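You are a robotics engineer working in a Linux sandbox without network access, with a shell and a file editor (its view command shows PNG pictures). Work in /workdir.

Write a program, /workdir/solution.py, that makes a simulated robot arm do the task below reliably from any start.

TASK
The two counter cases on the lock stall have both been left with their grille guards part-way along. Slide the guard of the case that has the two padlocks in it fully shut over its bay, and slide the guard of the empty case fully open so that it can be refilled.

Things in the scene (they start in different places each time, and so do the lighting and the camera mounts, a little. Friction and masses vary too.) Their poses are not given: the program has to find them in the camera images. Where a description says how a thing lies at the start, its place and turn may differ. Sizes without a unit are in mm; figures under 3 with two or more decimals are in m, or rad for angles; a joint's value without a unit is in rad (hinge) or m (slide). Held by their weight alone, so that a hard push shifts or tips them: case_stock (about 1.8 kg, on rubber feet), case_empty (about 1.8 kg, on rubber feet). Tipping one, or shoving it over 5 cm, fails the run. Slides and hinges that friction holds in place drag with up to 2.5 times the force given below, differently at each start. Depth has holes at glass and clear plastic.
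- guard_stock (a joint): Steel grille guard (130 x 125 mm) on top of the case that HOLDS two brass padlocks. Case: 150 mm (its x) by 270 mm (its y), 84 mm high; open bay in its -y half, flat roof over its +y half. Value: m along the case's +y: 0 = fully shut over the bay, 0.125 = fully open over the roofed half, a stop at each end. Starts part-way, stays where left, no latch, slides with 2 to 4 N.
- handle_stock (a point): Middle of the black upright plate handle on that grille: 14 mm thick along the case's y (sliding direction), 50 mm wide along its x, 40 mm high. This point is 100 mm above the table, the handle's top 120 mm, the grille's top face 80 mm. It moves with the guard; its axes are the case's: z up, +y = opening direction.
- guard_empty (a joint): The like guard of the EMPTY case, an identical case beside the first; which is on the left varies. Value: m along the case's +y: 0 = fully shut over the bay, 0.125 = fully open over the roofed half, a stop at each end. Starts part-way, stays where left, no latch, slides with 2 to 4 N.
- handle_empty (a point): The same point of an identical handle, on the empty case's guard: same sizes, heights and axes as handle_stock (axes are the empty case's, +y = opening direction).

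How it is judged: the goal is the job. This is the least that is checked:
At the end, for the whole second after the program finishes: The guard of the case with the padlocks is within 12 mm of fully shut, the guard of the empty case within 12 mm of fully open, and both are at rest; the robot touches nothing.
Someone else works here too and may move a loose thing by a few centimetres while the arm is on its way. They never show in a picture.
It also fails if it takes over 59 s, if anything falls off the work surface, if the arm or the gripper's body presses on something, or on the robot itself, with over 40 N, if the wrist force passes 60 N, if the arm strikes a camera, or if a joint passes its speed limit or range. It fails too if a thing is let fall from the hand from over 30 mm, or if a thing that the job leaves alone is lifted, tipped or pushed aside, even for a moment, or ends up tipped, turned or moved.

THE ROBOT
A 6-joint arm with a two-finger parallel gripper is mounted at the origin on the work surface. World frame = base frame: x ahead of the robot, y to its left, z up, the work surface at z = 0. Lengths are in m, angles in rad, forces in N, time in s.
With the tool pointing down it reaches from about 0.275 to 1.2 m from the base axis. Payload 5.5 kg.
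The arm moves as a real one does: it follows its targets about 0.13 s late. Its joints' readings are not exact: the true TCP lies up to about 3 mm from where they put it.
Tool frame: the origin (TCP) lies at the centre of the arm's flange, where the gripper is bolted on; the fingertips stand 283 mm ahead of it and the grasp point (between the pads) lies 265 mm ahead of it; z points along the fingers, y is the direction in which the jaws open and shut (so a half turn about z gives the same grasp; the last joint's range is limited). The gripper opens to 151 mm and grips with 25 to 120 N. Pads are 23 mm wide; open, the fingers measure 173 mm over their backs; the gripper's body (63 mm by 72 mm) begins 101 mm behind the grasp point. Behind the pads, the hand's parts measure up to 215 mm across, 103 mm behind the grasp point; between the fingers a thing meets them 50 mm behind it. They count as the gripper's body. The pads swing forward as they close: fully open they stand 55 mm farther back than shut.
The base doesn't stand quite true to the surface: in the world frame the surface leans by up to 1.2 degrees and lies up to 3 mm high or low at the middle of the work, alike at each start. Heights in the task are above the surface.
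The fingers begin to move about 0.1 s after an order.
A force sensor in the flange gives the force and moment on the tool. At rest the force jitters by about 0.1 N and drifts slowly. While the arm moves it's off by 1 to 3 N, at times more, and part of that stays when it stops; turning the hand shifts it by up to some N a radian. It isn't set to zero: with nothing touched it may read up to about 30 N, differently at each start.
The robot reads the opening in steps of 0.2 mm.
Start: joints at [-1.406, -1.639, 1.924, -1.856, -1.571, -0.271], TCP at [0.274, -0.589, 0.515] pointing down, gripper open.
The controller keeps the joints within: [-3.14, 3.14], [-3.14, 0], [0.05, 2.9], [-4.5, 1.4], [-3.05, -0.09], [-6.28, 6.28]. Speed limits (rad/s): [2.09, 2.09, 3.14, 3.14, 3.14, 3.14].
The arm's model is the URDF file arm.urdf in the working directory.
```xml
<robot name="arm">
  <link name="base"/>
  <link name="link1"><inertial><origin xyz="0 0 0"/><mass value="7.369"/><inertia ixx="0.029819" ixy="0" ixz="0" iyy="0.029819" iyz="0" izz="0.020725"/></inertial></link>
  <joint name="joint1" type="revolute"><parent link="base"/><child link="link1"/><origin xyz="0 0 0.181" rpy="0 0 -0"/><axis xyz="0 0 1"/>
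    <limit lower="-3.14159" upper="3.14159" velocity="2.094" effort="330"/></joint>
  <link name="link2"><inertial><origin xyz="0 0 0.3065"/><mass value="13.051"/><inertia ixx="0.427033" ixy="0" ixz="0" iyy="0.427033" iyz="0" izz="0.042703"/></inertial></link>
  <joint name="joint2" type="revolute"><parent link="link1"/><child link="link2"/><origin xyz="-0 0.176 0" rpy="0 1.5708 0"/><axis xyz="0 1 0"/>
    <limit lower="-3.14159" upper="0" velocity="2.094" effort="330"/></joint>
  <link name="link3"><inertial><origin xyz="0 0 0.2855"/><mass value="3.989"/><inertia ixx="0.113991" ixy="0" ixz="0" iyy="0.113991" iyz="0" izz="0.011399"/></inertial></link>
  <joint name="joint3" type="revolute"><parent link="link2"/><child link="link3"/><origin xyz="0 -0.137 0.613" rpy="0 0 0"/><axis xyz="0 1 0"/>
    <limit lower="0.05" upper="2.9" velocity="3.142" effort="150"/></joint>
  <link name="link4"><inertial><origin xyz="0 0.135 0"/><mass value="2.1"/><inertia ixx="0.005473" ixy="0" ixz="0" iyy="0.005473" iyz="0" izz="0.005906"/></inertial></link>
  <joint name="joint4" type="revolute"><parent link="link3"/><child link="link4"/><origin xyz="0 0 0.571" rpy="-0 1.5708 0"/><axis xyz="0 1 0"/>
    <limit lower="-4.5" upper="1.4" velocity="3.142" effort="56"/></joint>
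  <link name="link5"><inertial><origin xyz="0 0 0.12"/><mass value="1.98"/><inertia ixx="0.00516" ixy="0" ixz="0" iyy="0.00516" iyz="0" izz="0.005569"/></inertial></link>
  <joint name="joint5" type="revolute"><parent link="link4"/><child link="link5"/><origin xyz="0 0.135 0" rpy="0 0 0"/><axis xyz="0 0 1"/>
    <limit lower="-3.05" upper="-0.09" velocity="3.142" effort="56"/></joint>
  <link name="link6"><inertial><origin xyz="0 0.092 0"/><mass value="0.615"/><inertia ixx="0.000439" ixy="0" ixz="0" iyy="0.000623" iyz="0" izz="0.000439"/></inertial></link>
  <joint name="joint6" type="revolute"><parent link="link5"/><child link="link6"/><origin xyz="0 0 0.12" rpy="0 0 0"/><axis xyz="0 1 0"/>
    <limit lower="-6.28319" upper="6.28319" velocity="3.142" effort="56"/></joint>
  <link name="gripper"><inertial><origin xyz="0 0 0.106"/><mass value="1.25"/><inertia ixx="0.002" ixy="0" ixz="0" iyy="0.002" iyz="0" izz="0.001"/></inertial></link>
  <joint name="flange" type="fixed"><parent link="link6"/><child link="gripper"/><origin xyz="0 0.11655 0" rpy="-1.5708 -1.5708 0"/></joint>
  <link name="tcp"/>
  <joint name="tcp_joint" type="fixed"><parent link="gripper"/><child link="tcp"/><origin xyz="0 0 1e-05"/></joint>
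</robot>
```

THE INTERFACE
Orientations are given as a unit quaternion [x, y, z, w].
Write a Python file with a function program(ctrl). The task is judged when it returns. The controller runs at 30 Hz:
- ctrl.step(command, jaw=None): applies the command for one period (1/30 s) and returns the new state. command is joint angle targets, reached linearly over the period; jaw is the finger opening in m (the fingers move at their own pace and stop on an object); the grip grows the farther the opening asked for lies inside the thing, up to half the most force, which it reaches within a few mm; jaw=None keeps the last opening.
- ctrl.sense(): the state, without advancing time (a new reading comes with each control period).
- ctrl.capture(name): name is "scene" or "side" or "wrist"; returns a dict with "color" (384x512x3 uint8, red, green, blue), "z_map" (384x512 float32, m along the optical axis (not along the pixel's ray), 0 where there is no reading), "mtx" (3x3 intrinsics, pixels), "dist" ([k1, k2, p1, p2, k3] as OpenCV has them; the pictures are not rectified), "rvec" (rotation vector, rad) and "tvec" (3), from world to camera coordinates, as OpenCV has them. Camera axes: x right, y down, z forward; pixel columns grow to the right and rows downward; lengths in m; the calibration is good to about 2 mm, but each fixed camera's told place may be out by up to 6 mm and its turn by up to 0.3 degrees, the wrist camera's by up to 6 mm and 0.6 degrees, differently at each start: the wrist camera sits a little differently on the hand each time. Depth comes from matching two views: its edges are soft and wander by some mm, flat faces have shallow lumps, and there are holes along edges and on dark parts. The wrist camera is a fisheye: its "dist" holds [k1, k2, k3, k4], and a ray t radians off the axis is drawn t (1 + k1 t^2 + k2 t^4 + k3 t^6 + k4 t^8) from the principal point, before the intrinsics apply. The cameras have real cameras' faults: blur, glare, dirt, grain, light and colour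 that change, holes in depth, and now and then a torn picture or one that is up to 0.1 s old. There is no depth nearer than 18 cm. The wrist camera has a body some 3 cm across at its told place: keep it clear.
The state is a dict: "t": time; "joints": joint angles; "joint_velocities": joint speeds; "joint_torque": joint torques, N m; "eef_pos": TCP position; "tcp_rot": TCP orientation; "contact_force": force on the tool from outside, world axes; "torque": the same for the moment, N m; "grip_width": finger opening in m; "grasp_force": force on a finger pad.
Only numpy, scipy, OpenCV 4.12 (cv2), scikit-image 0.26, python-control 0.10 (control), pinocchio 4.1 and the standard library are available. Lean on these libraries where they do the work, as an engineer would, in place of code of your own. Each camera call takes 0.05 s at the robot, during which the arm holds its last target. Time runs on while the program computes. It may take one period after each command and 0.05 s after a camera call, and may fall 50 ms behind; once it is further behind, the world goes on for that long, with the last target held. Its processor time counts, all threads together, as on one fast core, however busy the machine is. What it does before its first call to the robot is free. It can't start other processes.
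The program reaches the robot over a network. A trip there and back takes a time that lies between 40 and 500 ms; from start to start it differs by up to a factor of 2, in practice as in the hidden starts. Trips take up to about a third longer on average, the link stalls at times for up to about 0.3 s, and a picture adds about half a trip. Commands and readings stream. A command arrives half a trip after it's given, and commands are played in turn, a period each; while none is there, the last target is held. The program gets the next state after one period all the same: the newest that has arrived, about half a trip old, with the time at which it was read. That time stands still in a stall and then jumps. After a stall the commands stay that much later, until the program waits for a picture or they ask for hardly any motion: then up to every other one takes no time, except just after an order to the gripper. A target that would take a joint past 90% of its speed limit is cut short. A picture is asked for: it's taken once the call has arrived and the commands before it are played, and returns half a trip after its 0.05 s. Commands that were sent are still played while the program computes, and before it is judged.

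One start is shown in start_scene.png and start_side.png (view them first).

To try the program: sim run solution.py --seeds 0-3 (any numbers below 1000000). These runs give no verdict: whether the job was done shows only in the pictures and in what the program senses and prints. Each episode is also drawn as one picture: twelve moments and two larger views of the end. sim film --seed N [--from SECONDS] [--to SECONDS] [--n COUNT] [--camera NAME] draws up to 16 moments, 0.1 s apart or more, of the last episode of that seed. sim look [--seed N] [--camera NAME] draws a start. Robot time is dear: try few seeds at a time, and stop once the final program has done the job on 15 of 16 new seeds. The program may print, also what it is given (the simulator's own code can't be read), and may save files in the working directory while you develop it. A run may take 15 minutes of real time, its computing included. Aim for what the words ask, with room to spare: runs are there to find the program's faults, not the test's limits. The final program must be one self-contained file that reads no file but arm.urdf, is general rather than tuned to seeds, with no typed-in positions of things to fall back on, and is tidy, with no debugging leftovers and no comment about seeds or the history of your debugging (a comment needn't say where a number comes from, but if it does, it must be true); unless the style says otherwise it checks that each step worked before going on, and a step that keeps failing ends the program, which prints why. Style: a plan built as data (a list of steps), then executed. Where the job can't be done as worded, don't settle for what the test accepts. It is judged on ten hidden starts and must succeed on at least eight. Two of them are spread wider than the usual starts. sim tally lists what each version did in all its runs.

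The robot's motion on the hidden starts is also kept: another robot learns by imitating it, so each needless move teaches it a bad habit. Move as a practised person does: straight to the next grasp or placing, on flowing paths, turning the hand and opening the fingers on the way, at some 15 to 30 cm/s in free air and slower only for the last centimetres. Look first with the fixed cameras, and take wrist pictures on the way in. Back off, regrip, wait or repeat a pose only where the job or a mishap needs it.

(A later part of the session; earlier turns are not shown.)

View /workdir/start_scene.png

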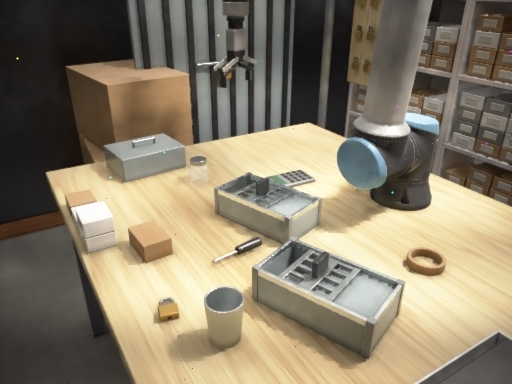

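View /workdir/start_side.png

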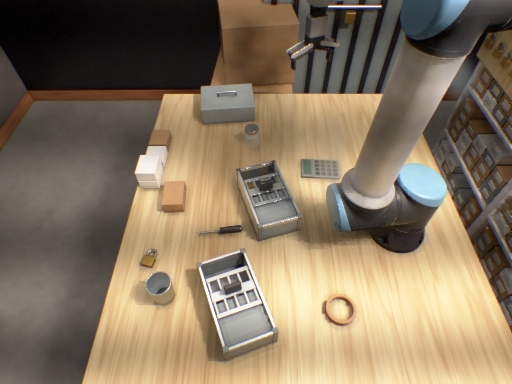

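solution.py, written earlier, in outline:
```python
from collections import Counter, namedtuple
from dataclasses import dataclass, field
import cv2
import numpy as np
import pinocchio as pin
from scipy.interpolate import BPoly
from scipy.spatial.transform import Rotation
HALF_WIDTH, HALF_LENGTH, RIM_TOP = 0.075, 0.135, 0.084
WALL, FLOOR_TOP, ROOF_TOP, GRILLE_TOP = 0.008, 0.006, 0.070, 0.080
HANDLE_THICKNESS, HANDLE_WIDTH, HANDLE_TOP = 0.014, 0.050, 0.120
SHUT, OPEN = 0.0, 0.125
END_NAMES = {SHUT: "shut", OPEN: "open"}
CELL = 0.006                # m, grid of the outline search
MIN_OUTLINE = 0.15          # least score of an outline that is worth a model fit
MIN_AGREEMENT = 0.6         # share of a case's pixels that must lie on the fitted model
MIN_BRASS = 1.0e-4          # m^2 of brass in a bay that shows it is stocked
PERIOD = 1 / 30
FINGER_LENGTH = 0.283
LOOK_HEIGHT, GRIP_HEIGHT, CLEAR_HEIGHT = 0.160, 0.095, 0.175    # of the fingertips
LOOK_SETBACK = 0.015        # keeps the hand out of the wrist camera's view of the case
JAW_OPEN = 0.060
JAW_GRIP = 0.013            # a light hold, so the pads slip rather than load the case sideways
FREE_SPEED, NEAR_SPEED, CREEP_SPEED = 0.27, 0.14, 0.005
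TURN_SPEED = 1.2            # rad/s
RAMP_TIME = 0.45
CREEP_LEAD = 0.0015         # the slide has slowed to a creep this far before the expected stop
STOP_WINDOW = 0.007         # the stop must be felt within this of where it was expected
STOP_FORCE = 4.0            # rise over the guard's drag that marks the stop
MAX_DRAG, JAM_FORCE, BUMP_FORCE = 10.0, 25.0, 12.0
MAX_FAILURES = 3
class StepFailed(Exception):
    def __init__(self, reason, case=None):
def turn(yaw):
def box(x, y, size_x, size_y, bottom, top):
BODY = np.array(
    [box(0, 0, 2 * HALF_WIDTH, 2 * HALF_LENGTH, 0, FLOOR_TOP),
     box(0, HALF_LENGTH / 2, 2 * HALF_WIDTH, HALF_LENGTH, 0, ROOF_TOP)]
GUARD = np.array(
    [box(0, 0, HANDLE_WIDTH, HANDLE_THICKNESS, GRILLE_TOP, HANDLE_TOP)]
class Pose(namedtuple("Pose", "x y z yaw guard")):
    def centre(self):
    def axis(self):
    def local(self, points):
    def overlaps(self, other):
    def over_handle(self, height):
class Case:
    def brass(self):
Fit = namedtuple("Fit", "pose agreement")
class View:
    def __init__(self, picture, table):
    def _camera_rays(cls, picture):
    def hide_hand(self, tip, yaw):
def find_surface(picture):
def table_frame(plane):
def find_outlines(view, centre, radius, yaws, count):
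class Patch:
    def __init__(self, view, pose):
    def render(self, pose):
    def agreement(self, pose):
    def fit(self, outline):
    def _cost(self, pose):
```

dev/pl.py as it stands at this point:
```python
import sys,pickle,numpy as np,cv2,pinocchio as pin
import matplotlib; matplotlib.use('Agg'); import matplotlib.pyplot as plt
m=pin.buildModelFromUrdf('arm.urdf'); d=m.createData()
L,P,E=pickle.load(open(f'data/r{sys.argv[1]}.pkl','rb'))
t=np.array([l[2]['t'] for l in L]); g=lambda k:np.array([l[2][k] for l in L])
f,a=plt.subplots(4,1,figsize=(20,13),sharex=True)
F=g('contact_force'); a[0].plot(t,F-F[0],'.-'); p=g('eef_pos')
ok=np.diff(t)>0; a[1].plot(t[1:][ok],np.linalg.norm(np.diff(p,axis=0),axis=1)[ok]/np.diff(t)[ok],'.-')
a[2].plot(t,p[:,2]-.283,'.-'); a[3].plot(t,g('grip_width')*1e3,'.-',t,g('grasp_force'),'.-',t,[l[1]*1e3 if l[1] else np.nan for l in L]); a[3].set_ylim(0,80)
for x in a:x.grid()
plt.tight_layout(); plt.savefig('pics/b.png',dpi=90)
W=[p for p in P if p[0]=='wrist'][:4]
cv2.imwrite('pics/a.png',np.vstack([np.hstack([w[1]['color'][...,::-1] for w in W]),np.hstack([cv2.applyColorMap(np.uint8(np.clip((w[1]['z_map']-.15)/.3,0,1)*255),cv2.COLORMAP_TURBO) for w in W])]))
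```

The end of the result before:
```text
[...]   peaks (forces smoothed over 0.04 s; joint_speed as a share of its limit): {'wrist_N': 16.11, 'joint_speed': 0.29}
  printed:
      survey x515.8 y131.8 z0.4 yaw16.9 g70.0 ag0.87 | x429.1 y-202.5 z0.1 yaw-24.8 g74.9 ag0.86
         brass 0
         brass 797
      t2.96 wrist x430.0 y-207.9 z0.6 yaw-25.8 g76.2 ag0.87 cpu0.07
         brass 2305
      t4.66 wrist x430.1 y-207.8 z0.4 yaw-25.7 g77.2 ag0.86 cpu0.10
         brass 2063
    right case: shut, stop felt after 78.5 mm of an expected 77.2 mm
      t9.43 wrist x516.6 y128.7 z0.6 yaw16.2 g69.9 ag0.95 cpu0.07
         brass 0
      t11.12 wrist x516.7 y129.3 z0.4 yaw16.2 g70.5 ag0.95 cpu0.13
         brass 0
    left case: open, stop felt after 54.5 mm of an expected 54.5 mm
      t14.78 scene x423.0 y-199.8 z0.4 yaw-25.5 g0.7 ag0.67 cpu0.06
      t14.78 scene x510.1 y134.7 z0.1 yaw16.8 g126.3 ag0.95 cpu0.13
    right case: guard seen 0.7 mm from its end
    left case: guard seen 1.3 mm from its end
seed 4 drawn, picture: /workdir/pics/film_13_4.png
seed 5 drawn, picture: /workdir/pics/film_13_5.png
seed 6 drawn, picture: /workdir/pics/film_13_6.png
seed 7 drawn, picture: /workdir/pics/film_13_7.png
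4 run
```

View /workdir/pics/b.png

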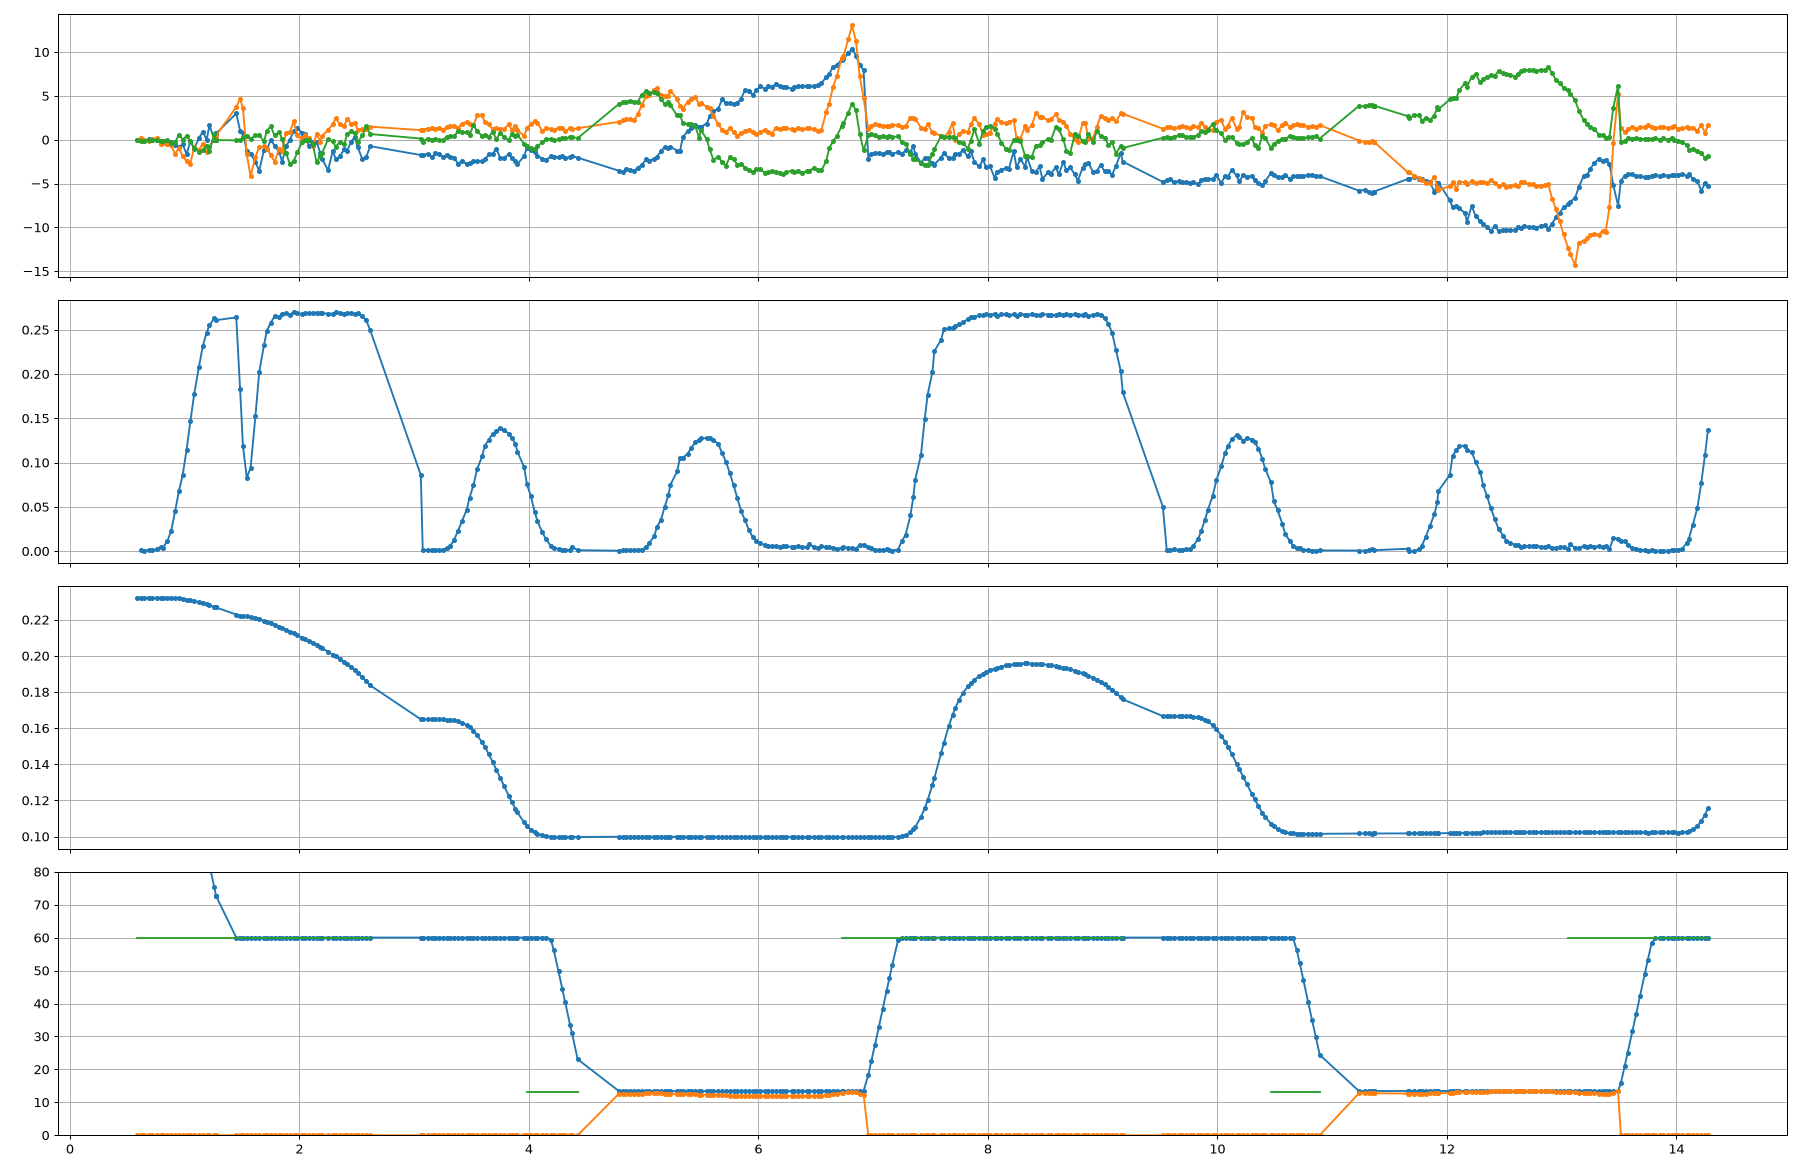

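```bash
cd /workdir; python dev/pl.py 5; cat > dev/res.py <<'E'
import sys; sys.path.insert(0,'.')
import solution as S, pickle, numpy as np
import matplotlib; matplotlib.use('Agg'); import matplotlib.pyplot as plt
f,a=plt.subplots(2,4,figsize=(22,10))
for k,(seed,e) in enumerate(((5,0),(5,3),(4,1),(7,4))):
    L,P,E=pickle.load(open(f'data/r{seed}.pkl','rb'))
    i,_,pose=E[e]; pose=S.Pose(*pose)
    T=S.table_frame(np.mean([S.find_surface(p[1]) for p in P[:2]],0) if P[i][0]=='wrist' else S.find_surface(P[i][1]))
    v=S.View(P[i][1],T); p=S.Patch(v,pose); d,c=p.render(pose)
    a[0,k].imshow(p.color); a[0,k].contour(c,[.5],colors='r',linewidths=.7)
    a[1,k].imshow(np.where(p.valid,p.depth-d,np.nan),vmin=-.015,vmax=.015,cmap='coolwarm')
plt.tight_layout(); plt.savefig('pics/a.png',dpi=90)
E
python dev/res.py
```

View /workdir/pics/b.png

View /workdir/pics/a.png

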